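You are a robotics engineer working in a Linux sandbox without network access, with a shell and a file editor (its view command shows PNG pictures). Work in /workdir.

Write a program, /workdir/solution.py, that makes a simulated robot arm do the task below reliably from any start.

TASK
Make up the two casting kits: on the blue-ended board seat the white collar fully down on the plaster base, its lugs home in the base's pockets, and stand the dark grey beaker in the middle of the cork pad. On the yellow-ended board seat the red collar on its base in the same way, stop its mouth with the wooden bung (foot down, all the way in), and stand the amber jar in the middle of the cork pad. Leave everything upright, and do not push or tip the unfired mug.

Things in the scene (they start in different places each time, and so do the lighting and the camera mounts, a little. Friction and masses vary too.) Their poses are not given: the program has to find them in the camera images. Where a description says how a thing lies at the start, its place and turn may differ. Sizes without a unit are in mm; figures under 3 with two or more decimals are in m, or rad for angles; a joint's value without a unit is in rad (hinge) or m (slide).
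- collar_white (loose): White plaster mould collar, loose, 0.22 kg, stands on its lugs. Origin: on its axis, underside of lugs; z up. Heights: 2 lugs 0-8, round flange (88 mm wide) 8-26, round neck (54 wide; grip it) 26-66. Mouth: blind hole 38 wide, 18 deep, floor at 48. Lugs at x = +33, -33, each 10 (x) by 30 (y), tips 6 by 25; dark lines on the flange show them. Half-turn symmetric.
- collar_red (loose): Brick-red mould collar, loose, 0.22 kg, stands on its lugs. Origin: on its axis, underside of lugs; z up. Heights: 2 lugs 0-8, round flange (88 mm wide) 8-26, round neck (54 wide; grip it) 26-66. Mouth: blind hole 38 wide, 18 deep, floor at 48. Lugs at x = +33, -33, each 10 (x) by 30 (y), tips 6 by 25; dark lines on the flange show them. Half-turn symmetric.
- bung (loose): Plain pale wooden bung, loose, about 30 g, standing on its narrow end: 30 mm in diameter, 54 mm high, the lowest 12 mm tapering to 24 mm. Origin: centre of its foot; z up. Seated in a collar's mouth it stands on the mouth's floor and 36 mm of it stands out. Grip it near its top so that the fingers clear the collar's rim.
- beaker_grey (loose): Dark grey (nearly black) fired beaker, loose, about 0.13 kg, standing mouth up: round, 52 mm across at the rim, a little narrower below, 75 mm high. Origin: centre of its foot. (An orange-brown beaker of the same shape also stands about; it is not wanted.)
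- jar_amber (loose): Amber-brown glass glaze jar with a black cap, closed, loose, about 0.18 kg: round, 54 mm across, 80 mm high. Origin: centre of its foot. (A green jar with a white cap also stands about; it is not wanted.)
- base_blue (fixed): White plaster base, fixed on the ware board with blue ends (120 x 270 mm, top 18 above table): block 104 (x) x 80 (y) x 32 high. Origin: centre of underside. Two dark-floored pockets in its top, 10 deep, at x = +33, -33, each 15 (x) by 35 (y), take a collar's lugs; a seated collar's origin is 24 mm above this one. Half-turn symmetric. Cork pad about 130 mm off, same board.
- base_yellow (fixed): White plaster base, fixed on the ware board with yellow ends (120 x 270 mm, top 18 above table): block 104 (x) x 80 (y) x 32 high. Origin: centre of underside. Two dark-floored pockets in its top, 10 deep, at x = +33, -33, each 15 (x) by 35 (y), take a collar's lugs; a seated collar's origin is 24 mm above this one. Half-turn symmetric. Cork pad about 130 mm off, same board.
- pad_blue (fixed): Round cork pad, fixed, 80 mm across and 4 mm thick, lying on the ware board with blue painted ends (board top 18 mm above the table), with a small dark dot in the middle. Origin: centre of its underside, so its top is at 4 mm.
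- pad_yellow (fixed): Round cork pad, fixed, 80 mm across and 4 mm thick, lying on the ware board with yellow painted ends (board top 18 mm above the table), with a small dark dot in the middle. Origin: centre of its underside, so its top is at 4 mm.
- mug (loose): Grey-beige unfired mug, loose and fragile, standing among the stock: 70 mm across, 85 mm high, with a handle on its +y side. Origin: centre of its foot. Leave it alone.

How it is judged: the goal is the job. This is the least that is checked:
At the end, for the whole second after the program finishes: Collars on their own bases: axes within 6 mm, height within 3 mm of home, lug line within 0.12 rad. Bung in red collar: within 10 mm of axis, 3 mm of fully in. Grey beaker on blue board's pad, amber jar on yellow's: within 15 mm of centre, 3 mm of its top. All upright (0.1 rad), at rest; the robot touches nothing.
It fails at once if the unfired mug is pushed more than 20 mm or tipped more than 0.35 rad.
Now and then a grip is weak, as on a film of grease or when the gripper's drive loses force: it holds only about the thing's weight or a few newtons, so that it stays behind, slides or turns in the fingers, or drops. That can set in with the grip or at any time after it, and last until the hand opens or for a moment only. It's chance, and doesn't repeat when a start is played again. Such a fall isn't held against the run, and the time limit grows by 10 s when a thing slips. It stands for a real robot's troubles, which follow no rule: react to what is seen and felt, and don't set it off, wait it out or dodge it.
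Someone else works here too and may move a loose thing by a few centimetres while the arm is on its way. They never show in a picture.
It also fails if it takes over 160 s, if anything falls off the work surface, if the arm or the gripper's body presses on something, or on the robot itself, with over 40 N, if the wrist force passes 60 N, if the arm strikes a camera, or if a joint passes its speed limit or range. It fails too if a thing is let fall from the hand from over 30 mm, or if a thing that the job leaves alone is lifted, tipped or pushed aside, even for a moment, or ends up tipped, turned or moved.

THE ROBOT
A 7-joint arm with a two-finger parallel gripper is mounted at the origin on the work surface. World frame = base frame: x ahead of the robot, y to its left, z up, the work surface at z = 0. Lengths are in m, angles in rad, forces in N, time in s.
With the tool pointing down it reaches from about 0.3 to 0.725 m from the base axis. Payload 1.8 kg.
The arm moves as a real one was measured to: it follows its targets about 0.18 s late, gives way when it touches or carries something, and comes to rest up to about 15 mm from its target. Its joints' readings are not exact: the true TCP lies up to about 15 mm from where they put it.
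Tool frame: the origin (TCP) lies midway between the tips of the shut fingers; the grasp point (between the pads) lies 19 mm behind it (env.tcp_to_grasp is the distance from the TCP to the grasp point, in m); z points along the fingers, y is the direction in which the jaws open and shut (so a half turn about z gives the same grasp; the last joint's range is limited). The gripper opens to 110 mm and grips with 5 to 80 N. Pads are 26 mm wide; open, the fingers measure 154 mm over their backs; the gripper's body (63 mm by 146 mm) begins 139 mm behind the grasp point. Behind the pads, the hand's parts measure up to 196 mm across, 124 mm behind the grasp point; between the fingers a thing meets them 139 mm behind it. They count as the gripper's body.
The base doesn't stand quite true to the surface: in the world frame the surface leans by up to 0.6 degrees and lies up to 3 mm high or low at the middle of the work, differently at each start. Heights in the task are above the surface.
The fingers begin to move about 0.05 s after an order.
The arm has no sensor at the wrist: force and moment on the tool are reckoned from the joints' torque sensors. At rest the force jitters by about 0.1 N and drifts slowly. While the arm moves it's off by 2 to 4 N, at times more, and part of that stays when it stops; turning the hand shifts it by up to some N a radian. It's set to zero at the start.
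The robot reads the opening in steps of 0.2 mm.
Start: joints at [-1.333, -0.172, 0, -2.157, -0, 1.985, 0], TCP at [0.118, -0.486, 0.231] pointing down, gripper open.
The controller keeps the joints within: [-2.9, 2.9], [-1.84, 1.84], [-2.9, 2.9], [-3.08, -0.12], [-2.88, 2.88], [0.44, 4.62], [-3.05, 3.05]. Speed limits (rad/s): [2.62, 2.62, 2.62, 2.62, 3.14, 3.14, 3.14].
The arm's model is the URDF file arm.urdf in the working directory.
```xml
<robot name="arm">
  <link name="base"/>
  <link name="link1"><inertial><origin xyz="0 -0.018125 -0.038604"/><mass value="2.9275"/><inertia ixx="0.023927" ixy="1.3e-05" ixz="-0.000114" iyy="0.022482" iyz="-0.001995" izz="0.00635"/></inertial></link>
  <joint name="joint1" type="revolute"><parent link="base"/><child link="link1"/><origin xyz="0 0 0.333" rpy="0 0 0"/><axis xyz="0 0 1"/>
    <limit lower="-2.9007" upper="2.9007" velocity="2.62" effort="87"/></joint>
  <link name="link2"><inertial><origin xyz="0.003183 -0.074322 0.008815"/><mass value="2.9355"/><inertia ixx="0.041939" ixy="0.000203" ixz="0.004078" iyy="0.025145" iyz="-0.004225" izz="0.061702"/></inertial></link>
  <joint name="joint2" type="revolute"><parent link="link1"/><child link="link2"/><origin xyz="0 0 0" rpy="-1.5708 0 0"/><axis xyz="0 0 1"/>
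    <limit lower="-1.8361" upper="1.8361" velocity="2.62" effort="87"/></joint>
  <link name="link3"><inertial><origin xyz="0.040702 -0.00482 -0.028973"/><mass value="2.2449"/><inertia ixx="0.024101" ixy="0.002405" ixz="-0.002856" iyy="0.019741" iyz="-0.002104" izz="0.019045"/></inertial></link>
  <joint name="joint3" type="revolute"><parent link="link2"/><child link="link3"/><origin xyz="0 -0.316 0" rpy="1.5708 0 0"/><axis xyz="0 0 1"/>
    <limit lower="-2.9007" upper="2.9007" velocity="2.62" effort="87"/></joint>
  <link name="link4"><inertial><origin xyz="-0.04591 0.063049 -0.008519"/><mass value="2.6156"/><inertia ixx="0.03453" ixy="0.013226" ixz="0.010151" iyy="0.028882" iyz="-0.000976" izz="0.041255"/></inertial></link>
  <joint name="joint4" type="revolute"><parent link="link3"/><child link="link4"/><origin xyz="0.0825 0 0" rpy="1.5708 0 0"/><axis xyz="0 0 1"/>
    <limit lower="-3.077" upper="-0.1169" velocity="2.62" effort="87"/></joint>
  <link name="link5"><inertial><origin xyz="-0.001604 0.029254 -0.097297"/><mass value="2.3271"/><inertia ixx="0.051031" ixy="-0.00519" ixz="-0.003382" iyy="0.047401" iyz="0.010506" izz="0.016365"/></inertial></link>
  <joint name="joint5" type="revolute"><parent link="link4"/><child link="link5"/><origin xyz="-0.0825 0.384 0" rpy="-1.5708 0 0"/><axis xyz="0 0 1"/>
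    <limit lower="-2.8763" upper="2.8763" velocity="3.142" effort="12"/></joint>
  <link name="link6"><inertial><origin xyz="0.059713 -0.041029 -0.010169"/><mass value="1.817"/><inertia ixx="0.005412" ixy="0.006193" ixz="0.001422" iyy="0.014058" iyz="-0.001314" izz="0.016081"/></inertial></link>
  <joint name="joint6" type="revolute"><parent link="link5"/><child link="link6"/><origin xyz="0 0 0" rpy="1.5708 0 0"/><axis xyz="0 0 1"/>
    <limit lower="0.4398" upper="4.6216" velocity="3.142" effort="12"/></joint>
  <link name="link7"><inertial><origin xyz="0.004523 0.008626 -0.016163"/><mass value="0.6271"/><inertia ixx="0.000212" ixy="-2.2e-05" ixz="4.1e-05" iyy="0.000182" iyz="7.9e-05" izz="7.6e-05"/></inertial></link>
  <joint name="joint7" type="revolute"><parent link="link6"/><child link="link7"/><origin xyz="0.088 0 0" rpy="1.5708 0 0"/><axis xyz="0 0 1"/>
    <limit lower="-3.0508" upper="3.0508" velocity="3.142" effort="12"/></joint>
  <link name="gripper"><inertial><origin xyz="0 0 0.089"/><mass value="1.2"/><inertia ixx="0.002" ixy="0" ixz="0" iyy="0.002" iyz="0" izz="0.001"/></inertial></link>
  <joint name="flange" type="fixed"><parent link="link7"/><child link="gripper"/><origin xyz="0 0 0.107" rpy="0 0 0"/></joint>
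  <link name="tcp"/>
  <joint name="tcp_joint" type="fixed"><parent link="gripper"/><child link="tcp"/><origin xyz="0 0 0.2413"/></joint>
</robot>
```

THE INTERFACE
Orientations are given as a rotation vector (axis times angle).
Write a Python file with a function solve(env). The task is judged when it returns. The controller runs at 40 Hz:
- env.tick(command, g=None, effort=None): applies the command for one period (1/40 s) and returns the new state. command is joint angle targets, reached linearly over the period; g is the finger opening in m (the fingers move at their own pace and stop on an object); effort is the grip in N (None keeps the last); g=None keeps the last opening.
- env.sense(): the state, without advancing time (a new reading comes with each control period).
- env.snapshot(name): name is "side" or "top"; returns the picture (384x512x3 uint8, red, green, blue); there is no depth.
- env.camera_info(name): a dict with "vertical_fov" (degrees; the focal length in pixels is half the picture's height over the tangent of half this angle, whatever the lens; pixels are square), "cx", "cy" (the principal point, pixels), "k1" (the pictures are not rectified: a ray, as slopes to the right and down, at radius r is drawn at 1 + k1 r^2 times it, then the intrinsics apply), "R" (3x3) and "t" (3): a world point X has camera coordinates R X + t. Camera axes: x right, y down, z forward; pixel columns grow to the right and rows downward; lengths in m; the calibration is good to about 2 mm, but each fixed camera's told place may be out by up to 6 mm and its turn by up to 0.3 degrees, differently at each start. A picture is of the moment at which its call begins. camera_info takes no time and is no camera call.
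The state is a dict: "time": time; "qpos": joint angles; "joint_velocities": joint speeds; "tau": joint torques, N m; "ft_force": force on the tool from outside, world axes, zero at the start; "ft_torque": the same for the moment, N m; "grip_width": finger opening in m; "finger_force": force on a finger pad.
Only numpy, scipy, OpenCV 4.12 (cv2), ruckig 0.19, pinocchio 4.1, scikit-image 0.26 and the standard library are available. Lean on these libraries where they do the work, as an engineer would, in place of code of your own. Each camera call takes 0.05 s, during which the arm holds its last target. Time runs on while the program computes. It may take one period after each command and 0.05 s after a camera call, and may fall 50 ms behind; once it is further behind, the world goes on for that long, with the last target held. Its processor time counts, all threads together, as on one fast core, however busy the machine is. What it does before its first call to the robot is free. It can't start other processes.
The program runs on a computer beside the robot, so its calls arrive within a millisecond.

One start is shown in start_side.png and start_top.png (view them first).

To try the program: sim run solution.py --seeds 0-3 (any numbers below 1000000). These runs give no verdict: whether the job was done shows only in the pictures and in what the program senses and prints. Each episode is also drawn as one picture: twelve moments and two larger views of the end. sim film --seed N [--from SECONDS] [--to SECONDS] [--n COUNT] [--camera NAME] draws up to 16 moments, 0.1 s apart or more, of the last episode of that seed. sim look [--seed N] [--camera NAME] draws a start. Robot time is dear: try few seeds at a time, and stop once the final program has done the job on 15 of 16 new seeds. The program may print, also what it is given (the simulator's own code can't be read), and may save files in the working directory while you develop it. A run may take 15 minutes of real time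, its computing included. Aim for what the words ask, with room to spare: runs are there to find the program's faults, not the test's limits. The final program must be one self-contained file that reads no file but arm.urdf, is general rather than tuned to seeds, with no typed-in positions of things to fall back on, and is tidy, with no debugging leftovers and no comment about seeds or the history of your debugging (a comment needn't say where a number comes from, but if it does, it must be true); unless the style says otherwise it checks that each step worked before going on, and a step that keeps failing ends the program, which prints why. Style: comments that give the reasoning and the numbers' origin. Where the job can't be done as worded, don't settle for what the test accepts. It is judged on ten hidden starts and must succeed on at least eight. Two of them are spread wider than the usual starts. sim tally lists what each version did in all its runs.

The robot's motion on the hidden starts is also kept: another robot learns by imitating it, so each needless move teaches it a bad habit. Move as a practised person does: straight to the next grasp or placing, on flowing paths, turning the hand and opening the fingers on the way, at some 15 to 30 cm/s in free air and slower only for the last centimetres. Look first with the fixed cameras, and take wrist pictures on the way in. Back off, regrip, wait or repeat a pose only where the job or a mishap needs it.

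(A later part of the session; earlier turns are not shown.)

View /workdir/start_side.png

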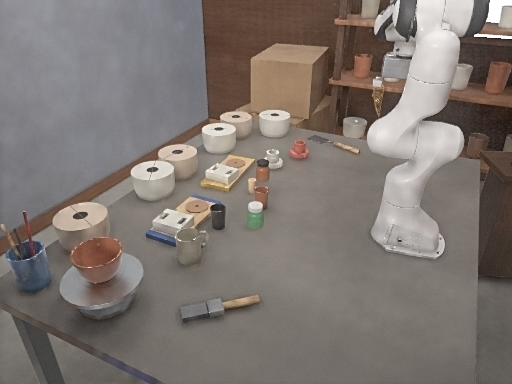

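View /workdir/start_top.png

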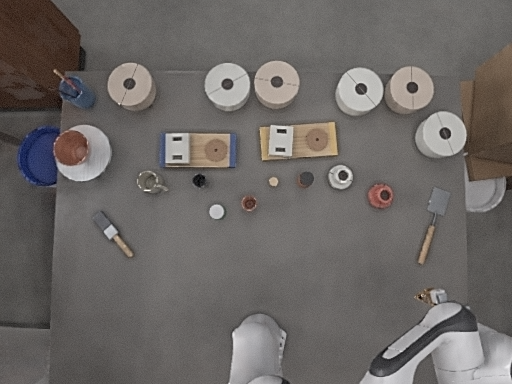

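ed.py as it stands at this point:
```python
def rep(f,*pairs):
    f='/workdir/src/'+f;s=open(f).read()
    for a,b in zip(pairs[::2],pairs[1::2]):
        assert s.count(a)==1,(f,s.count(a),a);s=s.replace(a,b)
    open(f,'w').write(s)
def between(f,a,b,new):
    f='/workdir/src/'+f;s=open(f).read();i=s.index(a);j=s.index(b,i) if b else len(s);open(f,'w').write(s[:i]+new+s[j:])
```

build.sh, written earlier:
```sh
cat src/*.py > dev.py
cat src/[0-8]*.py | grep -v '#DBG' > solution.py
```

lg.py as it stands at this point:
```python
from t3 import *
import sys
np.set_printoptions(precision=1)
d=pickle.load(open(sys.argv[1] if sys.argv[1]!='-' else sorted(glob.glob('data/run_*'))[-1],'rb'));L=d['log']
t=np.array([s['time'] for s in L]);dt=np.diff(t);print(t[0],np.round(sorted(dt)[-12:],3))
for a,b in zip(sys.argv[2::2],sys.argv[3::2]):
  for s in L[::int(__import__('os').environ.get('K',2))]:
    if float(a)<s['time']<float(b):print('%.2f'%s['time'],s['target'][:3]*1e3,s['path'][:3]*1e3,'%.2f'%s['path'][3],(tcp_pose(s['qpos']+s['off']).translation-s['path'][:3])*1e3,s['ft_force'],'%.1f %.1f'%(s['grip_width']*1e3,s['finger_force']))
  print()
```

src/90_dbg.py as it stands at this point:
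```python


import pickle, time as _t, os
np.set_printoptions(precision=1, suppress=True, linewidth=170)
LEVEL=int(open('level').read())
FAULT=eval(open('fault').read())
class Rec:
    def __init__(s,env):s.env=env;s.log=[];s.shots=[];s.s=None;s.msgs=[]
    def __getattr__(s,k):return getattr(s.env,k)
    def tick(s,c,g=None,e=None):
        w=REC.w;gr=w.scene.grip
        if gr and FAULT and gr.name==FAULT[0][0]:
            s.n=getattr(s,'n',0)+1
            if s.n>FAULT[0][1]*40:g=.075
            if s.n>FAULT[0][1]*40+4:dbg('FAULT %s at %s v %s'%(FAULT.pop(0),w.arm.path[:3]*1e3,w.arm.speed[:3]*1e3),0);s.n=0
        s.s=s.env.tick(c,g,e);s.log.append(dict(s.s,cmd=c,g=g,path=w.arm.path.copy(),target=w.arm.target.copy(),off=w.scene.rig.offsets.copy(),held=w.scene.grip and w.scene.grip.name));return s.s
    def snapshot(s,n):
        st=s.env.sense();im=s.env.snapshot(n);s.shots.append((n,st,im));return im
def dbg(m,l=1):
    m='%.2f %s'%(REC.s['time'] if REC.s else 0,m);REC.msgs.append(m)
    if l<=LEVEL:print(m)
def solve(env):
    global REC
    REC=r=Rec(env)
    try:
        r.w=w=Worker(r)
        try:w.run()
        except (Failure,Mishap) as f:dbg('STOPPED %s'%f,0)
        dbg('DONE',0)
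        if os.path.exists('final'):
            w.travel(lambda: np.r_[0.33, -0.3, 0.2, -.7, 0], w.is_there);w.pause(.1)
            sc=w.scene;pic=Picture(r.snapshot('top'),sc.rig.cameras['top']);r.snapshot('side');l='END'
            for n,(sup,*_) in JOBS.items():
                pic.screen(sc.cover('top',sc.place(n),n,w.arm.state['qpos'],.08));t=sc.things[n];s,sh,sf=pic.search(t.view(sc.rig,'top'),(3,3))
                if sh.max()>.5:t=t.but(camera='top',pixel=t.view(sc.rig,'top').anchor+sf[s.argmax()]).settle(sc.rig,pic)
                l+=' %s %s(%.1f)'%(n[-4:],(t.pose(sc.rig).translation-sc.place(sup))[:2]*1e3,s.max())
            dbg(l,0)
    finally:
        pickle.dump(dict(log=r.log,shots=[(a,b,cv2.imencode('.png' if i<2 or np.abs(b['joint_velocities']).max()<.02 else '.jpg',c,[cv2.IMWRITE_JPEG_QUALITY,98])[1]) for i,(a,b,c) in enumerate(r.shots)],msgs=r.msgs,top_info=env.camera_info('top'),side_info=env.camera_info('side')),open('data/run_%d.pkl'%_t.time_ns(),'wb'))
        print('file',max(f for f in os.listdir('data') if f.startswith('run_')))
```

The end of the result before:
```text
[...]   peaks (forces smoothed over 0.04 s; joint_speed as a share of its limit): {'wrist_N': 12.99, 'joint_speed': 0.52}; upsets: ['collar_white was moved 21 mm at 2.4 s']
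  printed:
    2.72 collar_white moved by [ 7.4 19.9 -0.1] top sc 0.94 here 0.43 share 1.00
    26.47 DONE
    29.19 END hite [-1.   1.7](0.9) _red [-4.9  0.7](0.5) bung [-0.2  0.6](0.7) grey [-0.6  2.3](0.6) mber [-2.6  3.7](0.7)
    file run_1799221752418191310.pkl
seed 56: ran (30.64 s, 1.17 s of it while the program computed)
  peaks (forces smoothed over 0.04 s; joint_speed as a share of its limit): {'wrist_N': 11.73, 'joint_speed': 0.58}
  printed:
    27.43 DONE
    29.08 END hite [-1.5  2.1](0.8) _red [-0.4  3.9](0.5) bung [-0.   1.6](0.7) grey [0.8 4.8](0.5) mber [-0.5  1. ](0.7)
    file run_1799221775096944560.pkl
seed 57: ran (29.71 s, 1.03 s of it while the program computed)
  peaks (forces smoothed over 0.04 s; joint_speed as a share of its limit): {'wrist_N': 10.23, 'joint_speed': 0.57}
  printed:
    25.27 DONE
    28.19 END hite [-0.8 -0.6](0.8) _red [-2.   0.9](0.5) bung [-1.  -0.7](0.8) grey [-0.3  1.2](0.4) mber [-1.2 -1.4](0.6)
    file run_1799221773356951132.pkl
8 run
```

```bash
cd /workdir; cat > ff.py <<'E'
import pickle,glob,numpy as np,sys
for f in sorted(glob.glob('data/run_*'))[int(sys.argv[1]):]:
    d=pickle.load(open(f,'rb'));a=[(s['time'],s['finger_force'],s['grip_width'],s['held']) for s in d['log'] if s['held']]
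    w=[x for x in a if x[1]<30]
    sl=[abs(float(m.split('slide [')[1].split(']')[0].split()[2])) for m in d['msgs'] if 'touch' in m]
    print(f[-12:],round(min(x[1] for x in a),1),len(w),w[:1],max(sl))
E
python3 ff.py 0
python3 - <<'E'
from ed import *
rep('90_dbg.py',"if gr and FAULT and gr.name==FAULT[0][0]:","if gr and gr.name in FAULT:","if s.n>FAULT[0][1]*40:","if s.n>FAULT[gr.name]*40:","if s.n>FAULT[0][1]*40+4:dbg('FAULT %s at %s v %s'%(FAULT.pop(0),","if s.n>FAULT[gr.name]*40+3:FAULT.pop(gr.name);dbg('FAULT %s at %s v %s'%(gr.name,","g=.075","g=gr.width+.008",
"        s.s=s.env.tick(c,g,e);","        else:s.n=0\n        s.s=s.env.tick(c,g,e);")
E
echo "{'bung':.9,'collar_white':.15,'jar_amber':.9}" > fault; sh build.sh; sim run dev.py --seeds 60-63 | cut -c1-250 | grep -v drawn
```

```text
64593425.pkl 38.9 0 [] 4.8
24334100.pkl 39.7 0 [] 0.5
37597614.pkl 40.0 0 [] 1.0
17138088.pkl 40.0 0 [] 0.9
43903142.pkl 39.2 0 [] 0.7
77280951.pkl 40.0 0 [] 1.0
71467018.pkl 40.0 0 [] 1.4
54708814.pkl 7.2 5 [(3.5, 22.150396535448635, 0.049922, 'jar_amber')] 1.3
17549615.pkl 2.2 6 [(25.6917, 29.805812540098486, 0.026378000000000002, 'bung')] 0.7
12588108.pkl 40.0 0 [] 1.1
42714203.pkl 40.0 0 [] 0.9
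42922893.pkl 40.0 0 [] 1.2
68655881.pkl 40.0 0 [] 1.1
02759003.pkl 40.0 0 [] 0.9
17823657.pkl 1.6 6 [(27.2833, 16.42168963655422, 0.027250000000000003, 'bung')] 1.2
15709054.pkl 21.0 73 [(17.7333, 26.12799571137316, 0.047088000000000005, 'beaker_grey')] 1.1
18191310.pkl 40.0 0 [] 0.9
56951132.pkl 40.0 0 [] 0.9
96944560.pkl 40.0 0 [] 1.2
43650635.pkl 40.0 0 [] 0.7
seed 60: ran (54.43 s, 3.68 s of it while the program computed)
  peaks (forces smoothed over 0.04 s; joint_speed as a share of its limit): {'wrist_N': 10.99, 'joint_speed': 0.53}
  printed:
    3.81 FAULT collar_white at [ 398.1 -258.6   62.2] v [  0.    0.  186.2]
    4.1 s: the collar_white slipped out of the fingers; looking again
    15.3 s: the jar_amber slipped out of the fingers; looking again
    16.87   cand 1.88 [550.7 293.5  -1.9] level 0.000 yaw 0.00 tilt 0.00
    16.87   cand 1.02 [548.4 289.4  78.1] level 0.000 yaw 0.00 tilt 3.14
    16.87   cand 0.57 [ 504.4 -179.1   99.7] level 0.023 yaw 0.00 tilt 3.14
    16.87   cand 0.53 [ 545.8 -174.7   46.7] level 0.023 yaw 3.24 tilt 1.57
    20.26 FAULT bung at [590.4 238.3 149. ] v [ 199.5 -196.4    0. ]
    20.4 s: the bung slipped out of the fingers; looking again
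    22.16   cand 2.03 [610.6 252.2  13.4] level 0.000 yaw 1.37 tilt 1.57
    22.16   cand 2.01 [605.6 252.8  13.4] level 0.000 yaw 1.27 tilt 1.57
    22.16   cand 1.87 [612.  252.9  13.4] level 0.000 yaw 1.47 tilt 1.57
    22.16   cand 1.85 [620.7 303.8  13.4] level 0.000 yaw 4.41 tilt 1.57
    26.04 FAULT jar_amber at [634.4 136.7 159.7] v [ 132. -247.    0.]
    26.2 s: the jar_amber slipped out of the fingers; looking again
    27.89   cand 1.51 [590.9  77.   25.1] level 0.000 yaw 3.77 tilt 1.57
    27.89   cand 1.36 [598.1  86.3  25.1] level 0.000 yaw 3.87 tilt 1.57
    27.89   cand 1.35 [595.3  88.9  25.1] level 0.000 yaw 3.97 tilt 1.57
    27.89   cand 1.23 [540.2  35.2  25.1] level 0.000 yaw 0.72 tilt 1.57
    27.89 right jar_amber grasp [555.1  51.3  15.1] -2.52 0.45 clr -2 end [540.  140.   33.3] -1.32 -1.12
    31.27 beaker_orange moved by [2.5 5.  0. ] top sc 0.41 here 0.41 share 1.00
    38.52   cand 1.92 [535.8 152.4  -1.6] level 0.000 yaw 0.00 tilt 0.00
    38.52   cand 1.15 [533.9 150.1  78.4] level 0.000 yaw 0.00 tilt 3.14
    38.52   cand 0.48 [ 542.2 -155.7   47. ] level 0.023 yaw 3.34 tilt 1.57
    38.52   cand 0.31 [523.2  78.2  -1.8] level 0.000 yaw 0.00 tilt 0.00
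    49.95 STOPPED the bung has fallen where the hand cannot stand it up
    49.95 DONE
    52.58 END hite [-1.   3.8](0.9) _red [-0.8  2.6](0.8) bung [-72.5 104.5](1.0) grey [-0.4 -2.2](0.7) mber [0.3 2.2](0.6)
    file run_1799222030853178172.pkl
seed 61: ran (59.42 s, 3.77 s of it while the program computed)
  peaks (forces smoothed over 0.04 s; joint_speed as a share of its limit): {'wrist_N': 25.5, 'joint_speed': 0.64}; upsets: ['collar_white was moved 24 mm at 1.8 s']
  printed:
    2.01 collar_white moved by [ 1.  22.3 -0. ] side sc 0.81 here 0.61 share 0.67
    3.63 FAULT collar_white at [ 499.8 -281.6   53.4] v [  0.    0.  174.6]
    3.8 s: the collar_white slipped out of the fingers; looking again
    4.03 collar_white moved by [  9. -11.   0.] side sc 0.81 here 0.81 share 0.68
    4.33 collar_white moved by [-10.6   7.3  -0. ] side sc 0.77 here 0.77 share 0.68
    11.28 FAULT jar_amber at [ 599.2 -240.3  160.9] v [ 47. 276.   0.]
    11.4 s: the jar_amber slipped out of the fingers; looking again
    13.08   cand 0.66 [480.4 133.9  -3. ] level 0.000 yaw 0.00 tilt 0.00
    13.08   cand 0.46 [453.5 268.3  -3. ] level 0.000 yaw 0.00 tilt 0.00
    13.08   cand 0.36 [579.2 334.7  -2.5] level 0.000 yaw 0.00 tilt 0.00
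    13.08   cand 0.19 [680.   92.3  42.8] level 0.018 yaw 4.71 tilt 1.57
    14.23 collar_red moved by [-15.9  -1.   -0.1] top sc 0.84 here 0.54 share 0.97
    14.56   cand 1.05 [511.4 -83.6  76.4] level 0.000 yaw 0.00 tilt 3.14
    14.56   cand 0.81 [510.7 -46.6  23.4] level 0.000 yaw 4.91 tilt 1.57
    14.56   cand 0.78 [522.4 -44.   23.4] level 0.000 yaw 4.51 tilt 1.57
    14.56   cand 0.73 [506.7 -46.9  23.4] level 0.000 yaw 5.01 tilt 1.57
    24.13 right jar_amber grasp [511.6 -84.4  21.6] 0.00 0.75 clr 15 end [511.6 -84.4  30.6] -1.80 -0.82
    34.37   cand 1.69 [510.  -87.7  75.9] level 0.000 yaw 0.00 tilt 3.14
    34.37   cand 1.09 [512.8 -88.9  -4.1] level 0.000 yaw 0.00 tilt 0.00
    34.37   cand 0.81 [486.6 133.6  -3.7] level 0.000 yaw 0.00 tilt 0.00
    34.37   cand 0.60 [524.8 -44.6  22.9] level 0.000 yaw 4.51 tilt 1.57
    34.37 right jar_amber grasp [510.  -87.7  21.9] 0.00 0.75 clr 17 end [510.  -87.7  30.9] -1.80 -0.82
    36.8 s: the fingers came down on something at the jar_amber; looking again
    37.18 right jar_amber grasp [509.8 -87.6  21.9] 0.00 0.75 clr 17 end [509.8 -87.6  30.9] -1.80 -0.82
    43.89 jar_amber moved by [-5.8  1.1 -0. ] top sc 0.59 here 0.59 share 0.74
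    45.39   cand 1.48 [510.9 -35.6  23.1] level 0.000 yaw 4.61 tilt 1.57
    45.39   cand 1.28 [ 501.  -101.5   23.2] level 0.000 yaw 1.37 tilt 1.57
    45.39   cand 1.26 [ 496.9 -100.6   23.2] level 0.000 yaw 1.27 tilt 1.57
    45.39   cand 1.23 [516.8 -22.8  23.2] level 0.000 yaw 4.51 tilt 1.57
    45.39 right jar_amber grasp [506.5 -79.4  13.1] -1.67 0.75 clr 34 end [506.5 -79.4  31.1] -1.67 -0.82
    55.15   cand 2.04 [507.6 -71.9  -3.8] level 0.000 yaw 0.00 tilt 0.00
    55.15   cand 1.18 [505.2 -69.9  76.2] level 0.000 yaw 0.00 tilt 3.14
    55.15   cand 0.57 [ 520.7 -141.7   -3.9] level 0.000 yaw 0.00 tilt 0.00
    55.15   cand 0.51 [677.4  92.8  42.5] level 0.018 yaw 4.81 tilt 1.57
    55.15 STOPPED the jar_amber is still not in place after 5 tries
    55.15 DONE
    57.75 END hite [-2.7  1.8](0.9) _red [-2.7 -0.5](0.8) bung [-116.5 -185.7](1.1) grey [0.4 1.2](0.6) mber [-150.2 -172.7](0.8)
    file run_1799221997476814676.pkl
seed 62: ran (61.27 s, 3.42 s of it while the program computed)
  peaks (forces smoothed over 0.04 s; joint_speed as a share of its limit): {'wrist_N': 11.6, 'joint_speed': 0.58}; upsets: ['collar_white was moved 25 mm at 8.2 s']
  printed:
    8.14 FAULT jar_amber at [ 501.2 -246.6  120.1] v [ 25.9 278.8   0. ]
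    8.3 s: the jar_amber slipped out of the fingers; looking again
    9.92 collar_white moved by [-25.1  -2.   -0. ] top sc 0.95 here 0.31 share 1.00
    9.92   cand 1.60 [ 451.2 -268.3   28.9] level 0.000 yaw 3.34 tilt 1.57
    9.92   cand 1.43 [ 450.4 -265.6   28.9] level 0.000 yaw 3.44 tilt 1.57
    9.92   cand 0.77 [ 425.  -273.7   81.9] level 0.000 yaw 0.00 tilt 3.14
    9.92   cand 0.55 [ 592.9 -264.1   47.2] level 0.018 yaw 3.14 tilt 1.57
    9.92 right jar_amber grasp [ 408.  -277.    18.9] -2.94 0.75 clr 89 end [ 408.  -277.    36.9] -2.94 -0.82
    20.61   cand 2.01 [ 417.7 -273.6    1.9] level 0.000 yaw 0.00 tilt 0.00
    20.61   cand 1.19 [ 417.1 -269.6   81.9] level 0.000 yaw 0.00 tilt 3.14
    20.61   cand 0.52 [ 594.  -271.3   47.3] level 0.018 yaw 3.04 tilt 1.57
    20.61   cand 0.48 [ 594.6 -268.9   47.3] level 0.018 yaw 3.14 tilt 1.57
    33.16 FAULT collar_white at [512.2 -55.6  55.5] v [  0.    0.  176.3]
    38.23 FAULT bung at [531.7  66.4 151.9] v [112.6 256.4   0. ]
    38.4 s: the bung slipped out of the fingers; looking again
    39.83   cand 2.23 [562.3  46.6  15. ] level 0.000 yaw 5.34 tilt 1.57
    39.83   cand 2.21 [560.2  45.   15. ] level 0.000 yaw 5.44 tilt 1.57
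    39.83   cand 2.08 [594.4   2.7  15. ] level 0.000 yaw 8.48 tilt 1.57
    39.83   cand 1.96 [564.2  47.5  15. ] level 0.000 yaw 5.24 tilt 1.57
    39.83 right bung grasp [582.7  18.1  13.9] -0.95 0.75 clr 24 end [520.  -60.   35.4] -0.95 -0.82
    41.9 s: the fingers came down on something at the bung; looking again
    42.88 right bung grasp [582.6  18.   13.8] -0.95 0.75 clr 24 end [560.  -80.   35.6] -0.95 -0.82
    51.23   cand 2.14 [558.2 -85.6   1. ] level 0.000 yaw 0.00 tilt 0.00
    51.23   cand 1.91 [560.1 -86.8  55. ] level 0.000 yaw 0.00 tilt 3.14
    51.23   cand 1.18 [ 621.8 -252.9   35.7] level 0.018 yaw 4.61 tilt 1.57
    51.23   cand 1.16 [ 619.4 -309.6   35.7] level 0.018 yaw 1.57 tilt 1.57
    57.09 DONE
    59.42 END hite [-3.3  3.7](0.8) _red [-2.8  0.7](0.5) bung [-0.9 -0.4](0.9) grey [-0.6  2. ](0.4) mber [-0.4  1.5](0.6)
    file run_1799221982867583795.pkl
seed 63: ran (37.16 s, 1.81 s of it while the program computed)
  peaks (forces smoothed over 0.04 s; joint_speed as a share of its limit): {'wrist_N': 22.7, 'joint_speed': 0.6}; upsets: ['collar_white was moved 30 mm at 12.5 s']
  printed:
    5.33 FAULT jar_amber at [663.9  32.6  71.9] v [ 54.   52.9 -56.2]
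    7.83 beaker_orange moved by [-0.2  5.8  0. ] top sc 0.80 here 0.80 share 0.64
    12.75 collar_white moved by [-28.7   3.8   0. ] side sc 0.81 here 0.24 share 1.00
    14.28 FAULT collar_white at [451.3 364.5  55.5] v [  5.  -44.7 184.8]
    20.93 FAULT bung at [605.4 117.  153.4] v [228.3 162.    0. ]
    21.1 s: the bung slipped out of the fingers; looking again
    22.80   cand 2.33 [526.9  12.2  -0.5] level 0.000 yaw 0.00 tilt 0.00
    22.80   cand 2.24 [528.1  10.4  53.5] level 0.000 yaw 0.00 tilt 3.14
    22.80   cand 1.33 [617.   61.2  32.6] level 0.018 yaw 1.47 tilt 1.57
    22.80   cand 1.32 [713.5 116.5  32.5] level 0.018 yaw 4.61 tilt 1.57
    34.22 DONE
    35.47 END hite [ 2.2 -0.7](0.9) _red [-3.6  0.9](0.7) bung [-1.9 -0.4](0.6) grey [ 3.8 -5.9](0.7) mber [-0.6  2.4](0.7)
    file run_1799221968677919771.pkl
4 run
```

```bash
cd /workdir; python3 - <<'E'
import pickle,glob,numpy as np
for k,a,b in[('54708814',3.4,3.9),('17549615',25.6,26),('17823657',27.2,27.6),('15709054',17.6,18)]:
    d=pickle.load(open(glob.glob('data/run_*%s.pkl'%k)[0],'rb'));print(k,[(round(s['finger_force'],1),round(s['grip_width']*1e3,1),round(s['path'][2]*1e3)) for s in d['log'] if a<s['time']<b])
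d=pickle.load(open('data/run_1799222030853178172.pkl','rb'));print(*[m for m in d['msgs'] if 13<float(m.split()[0])<17],sep='\n')
d=pickle.load(open('data/run_1799221997476814676.pkl','rb'));print(*[m for m in d['msgs'] if 24<float(m.split()[0])<34],sep='\n')
E
K=1 python3 lg.py data/run_1799222030853178172.pkl 14.5 15.6; sim film --seed 61 --from 26 --to 34 --n 12
```

```text
54708814 [(40.0, 50.6, 33), (22.2, 49.9, 34), (10.6, 51.2, 35), (8.2, 51.4, 36), (7.4, 51.7, 38), (7.2, 51.7, 41), (43.0, 49.1, 44), (40.0, 48.6, 47), (40.0, 48.6, 51), (40.0, 48.6, 55), (40.0, 48.6, 60), (40.0, 48.6, 74), (40.0, 48.6, 79), (40.0, 48.6, 84), (40.0, 48.6, 88)]
17549615 [(40.0, 27.0, 147), (29.8, 26.4, 147), (12.2, 27.7, 147), (4.9, 28.6, 147), (2.9, 29.0, 147), (2.4, 29.2, 147), (2.2, 29.2, 146), (40.1, 25.7, 146), (40.0, 25.7, 145), (40.0, 25.7, 144), (40.0, 25.7, 139), (40.0, 25.7, 137)]
17823657 [(40.0, 25.7, 127), (40.0, 25.7, 126), (40.0, 25.7, 125), (16.4, 27.3, 124), (6.7, 28.3, 123), (2.8, 29.0, 122), (1.9, 29.2, 121), (1.7, 29.2, 120), (1.6, 29.2, 119), (40.1, 25.5, 118), (40.0, 25.3, 117), (40.0, 25.3, 116), (40.0, 25.3, 115), (40.0, 25.3, 114), (40.0, 25.3, 113), (40.0, 25.3, 112)]
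15709054 [(40.0, 46.4, 40), (40.0, 46.4, 40), (40.0, 46.4, 41), (26.1, 47.1, 42), (22.7, 47.5, 43), (21.6, 47.5, 45), (21.2, 47.3, 47), (21.1, 47.3, 50), (21.0, 47.3, 53), (21.0, 47.3, 56), (21.0, 47.3, 60), (21.0, 47.3, 63)]
14.57 close jar_amber err [ 0.5 -1.6  0.6] seen 14.39 f 1.3
14.84 shut w 50.6 ff 40.0 err [ 2.2 -0.5  1.1]
14.87   held [1 0] 0.64 here 0.64 share 0.51 fit [ 0.4 -0.2] slide [0. 0. 0.]
16.87   cand 1.88 [550.7 293.5  -1.9] level 0.000 yaw 0.00 tilt 0.00
16.87   cand 1.02 [548.4 289.4  78.1] level 0.000 yaw 0.00 tilt 3.14
16.87   cand 0.57 [ 504.4 -179.1   99.7] level 0.023 yaw 0.00 tilt 3.14
16.87   cand 0.53 [ 545.8 -174.7   46.7] level 0.023 yaw 3.24 tilt 1.57
16.87 plan bung [434.6 391.2  -1.8] yaw 0.98 open 0.051
24.13 right jar_amber grasp [511.6 -84.4  21.6] 0.00 0.75 clr 15 end [511.6 -84.4  30.6] -1.80 -0.82
27.07 close jar_amber err [ 1.9 -3.   3.4] seen 25.77 f 6.0
27.32 shut w 49.7 ff 39.1 err [ 4.1 -2.3  2.1]
27.34   held [0 1] 0.11 here 0.11 share 0.83 fit [-0.3  1.6] slide [0. 0. 0.]
27.97   held [-1  9] 0.05 here -0.02 share 0.80 fit [-0.8  8.4] slide [0. 0. 0.]
28.27   held [-1  2] 0.05 here 0.03 share 0.83 fit [-0.8  2.1] slide [0. 0. 0.]
28.89   held [0 1] 0.27 here 0.27 share 1.00 fit [0.2 0.7] slide [0. 0. 0.]
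29.22   held [1 3] 0.39 here 0.35 share 1.00 fit [0.5 2.7] slide [0. 0. 0.]
29.84   held [1 0] 0.14 here 0.14 share 0.72 fit [ 0.3 -0.2] slide [0. 0. 0.]
30.14   held [-2  5] 0.16 here 0.02 share 0.72 fit [-2.5  5.8] slide [0. 0. 0.]
30.77   held [-2  3] 0.11 here 0.03 share 0.58 fit [-1.6  2.8] slide [0. 0. 0.]
31.09   held [-1 -2] 0.19 here 0.16 share 0.41 fit [-0.8 -2.4] slide [0. 0. 0.]
31.72   held [1 3] 0.18 here 0.14 share 0.61 fit [0.6 3.3] slide [0. 0. 0.]
31.72 hover err [ 0.9 -4.1 20.3] f [-2.4  0.4 15.5]
31.97 touch gap 20.0 err [ 1.  -5.2 20. ] f [-3.2  2.4 20.6] free 16.5 slide [0. 0. 0.] off [-3.9  2.9 10.  -8.1  3.4 -5.   0. ]
1.2083 [0.1 0.1 0.1 0.1 0.1 0.1 0.1 0.1 0.5 0.5 0.6 0.7]
14.52 [545.5 300.3  31.8] [545.5 300.3  36.8] 1.00 [ 0.2 -2.   0.5] [-1.3  6.2 -3.2] 92.7 0.0
14.54 [545.5 300.3  31.8] [545.5 300.3  34.9] 1.00 [ 0.3 -1.8 -0.5] [-2.   6.5 -4.1] 92.7 0.0
14.57 [545.5 300.3  31.8] [545.5 300.3  33.6] 1.00 [ 0.5 -1.6 -1.2] [-0.7  6.1 -3.6] 92.7 0.0
14.59 [545.5 300.3  31.8] [545.5 300.3  32.7] 1.00 [ 0.8 -1.4 -1.6] [-0.6  6.9 -2. ] 92.7 0.0
14.62 [545.5 300.3  31.8] [545.5 300.3  32.2] 1.00 [ 1.1 -1.2 -1.7] [-0.3  6.9 -2. ] 92.7 0.0
14.64 [545.5 300.3  31.8] [545.5 300.3  31.9] 1.00 [ 1.3 -1.  -1.4] [-0.8  6.6 -1.5] 89.8 0.0
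14.67 [545.5 300.3  31.8] [545.5 300.3  31.8] 1.00 [ 1.5 -0.9 -1.1] [-0.7  7.2 -0.4] 83.7 0.0
14.69 [545.5 300.3  31.8] [545.5 300.3  31.8] 1.00 [ 1.7 -0.8 -0.6] [-0.4  7.8 -0.1] 75.6 0.0
14.72 [545.5 300.3  31.8] [545.5 300.3  31.8] 1.00 [ 2.  -0.7 -0. ] [-0.6  7.8 -0.6] 66.7 0.0
14.74 [545.5 300.3  31.8] [545.5 300.3  31.8] 1.00 [ 2.2 -0.6  0.5] [-0.9  7.5 -1.1] 57.1 0.0
14.77 [545.5 300.3  31.8] [545.5 300.3  31.8] 1.00 [ 2.4 -0.4  1.1] [-0.1  6.7 -1.7] 50.6 39.9
14.79 [545.5 300.3  31.8] [545.5 300.3  31.8] 1.00 [ 2.5 -0.4  1.3] [-0.3  7.4 -1.7] 50.6 40.0
14.82 [545.5 300.3  31.8] [545.5 300.3  31.8] 1.00 [ 2.5 -0.4  1.3] [-0.4  7.7 -2.4] 50.6 40.0
14.84 [545.5 300.3  31.8] [545.5 300.3  31.8] 1.00 [ 2.2 -0.5  1.1] [-1.1  7.6 -2.4] 50.6 40.0
14.87 [545.5 300.3 161.2] [545.5 300.3  31.8] 1.00 [ 1.9 -0.7  0.8] [-2.   6.6  3.4] 50.6 40.0
14.94 [545.5 300.3 161.2] [545.5 300.3  32.8] 1.00 [ 1.7 -0.4 -0.1] [-0.8  6.3 -1.4] 50.6 40.0
14.97 [545.5 300.3 161.2] [545.5 300.3  33.8] 1.00 [ 1.7 -0.4 -1. ] [-1.3  6.6 -1.3] 49.5 29.9
14.99 [545.5 300.3 161.2] [545.5 300.3  35.2] 1.00 [ 1.8 -0.4 -2.3] [-0.9  6.6 -3.1] 50.8 13.4
15.02 [698.5  16.7 161.2] [545.5 300.3  37.1] 1.00 [ 1.8 -0.3 -3.8] [-1.2  6.  -3.4] 51.2 9.9
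15.04 [698.5  16.7 161.2] [545.6 300.2  39.5] 1.00 [ 1.8 -0.3 -5.4] [-1.4  6.1 -4. ] 51.2 8.9
15.07 [698.5  16.7 161.2] [545.7 300.   42.4] 1.00 [ 1.7 -0.1 -6.8] [-1.2  6.6 -4.6] 51.2 8.5
15.09 [698.5  16.7 161.2] [545.8 299.7  45.8] 1.00 [ 1.6  0.2 -8.1] [-1.7  6.6 -4.5] 51.0 8.4
15.12 [698.5  16.7 161.2] [546.1 299.1  49.8] 1.00 [ 1.2  0.8 -9.1] [-1.7  6.7 -4. ] 50.8 8.4
15.14 [698.5  16.7 161.2] [546.6 298.3  54.2] 0.99 [ 0.8  1.5 -9.8] [-3.1  6.3 -4.3] 50.1 8.3
15.17 [698.5  16.7 161.2] [547.2 297.1  59. ] 0.99 [  0.2   2.5 -10.3] [-2.9  5.6 -3.7] 48.6 8.3
15.24 [698.5  16.7 161.2] [550.3 291.3  74.9] 0.96 [-1.9  5.9 -9.5] [-3.6  8.1 -3. ] 46.0 8.3
15.27 [698.5  16.7 161.2] [551.8 288.6  80.4] 0.94 [-2.7  7.1 -8.7] [-3.6  7.4 -0.6] 45.6 8.3
15.29 [698.5  16.7 161.2] [553.5 285.6  85.9] 0.93 [-3.4  8.2 -8. ] [-3.5  8.2 -0.9] 44.0 8.0
15.32 [698.5  16.7 161.2] [555.3 282.1  91.4] 0.91 [-4.1  9.3 -7.4] [-3.  10.   0.1] 29.9 0.0
15.34 [566.1 255.1 139.2] [557.4 278.3  96.9] 0.89 [-4.7 10.  -7. ] [-2.4  9.6 -1.6] 17.7 0.0
15.37 [566.1 255.1 139.2] [559.6 274.1 102.3] 0.86 [-5.  10.4 -6.8] [-2.9  7.   0.2] 10.5 0.0
15.39 [566.1 255.1 139.2] [561.8 269.6 107.7] 0.84 [-5.2 10.5 -6.7] [-3.   9.4 -0.4] 13.5 0.0
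15.42 [566.1 255.1 139.2] [564.  264.8 112.7] 0.82 [-5.1 10.3 -6.6] [-2.2  8.4  1.1] 19.6 0.0
15.44 [566.1 255.1 139.2] [566.1 259.8 117.5] 0.79 [-4.7 10.1 -6.4] [-2.4  7.8 -0.8] 27.5 0.0
15.47 [566.1 255.1 139.2] [568.  254.6 121.8] 0.77 [-3.9  9.8 -6. ] [-1.7  7.6 -0.3] 36.4 0.0
15.49 [566.1 255.1 139.2] [569.7 249.2 125.7] 0.74 [-3.   9.5 -5.4] [0.4 8.1 0.7] 46.0 0.0
15.52 [566.1 255.1 139.2] [571.1 243.9 129. ] 0.72 [-2.   9.3 -4.6] [-0.2  6.2  1.8] 56.0 0.0
15.54 [566.1 255.1 139.2] [572.2 238.6 131.9] 0.69 [-1.   9.1 -3.8] [-0.8  6.7  2. ] 63.4 0.0
15.57 [566.1 255.1 139.2] [573.1 233.4 134.2] 0.67 [-0.2  8.8 -2.9] [0.9 6.2 0.8] 67.8 0.0
15.59 [389.  158.4 170. ] [573.7 228.4 136.1] 0.65 [ 0.4  8.5 -2.1] [-1.1  5.6  1. ] 70.2 0.0

picture: /workdir/pics/part_0_61.png
```

View /workdir/pics/part_0_61.png

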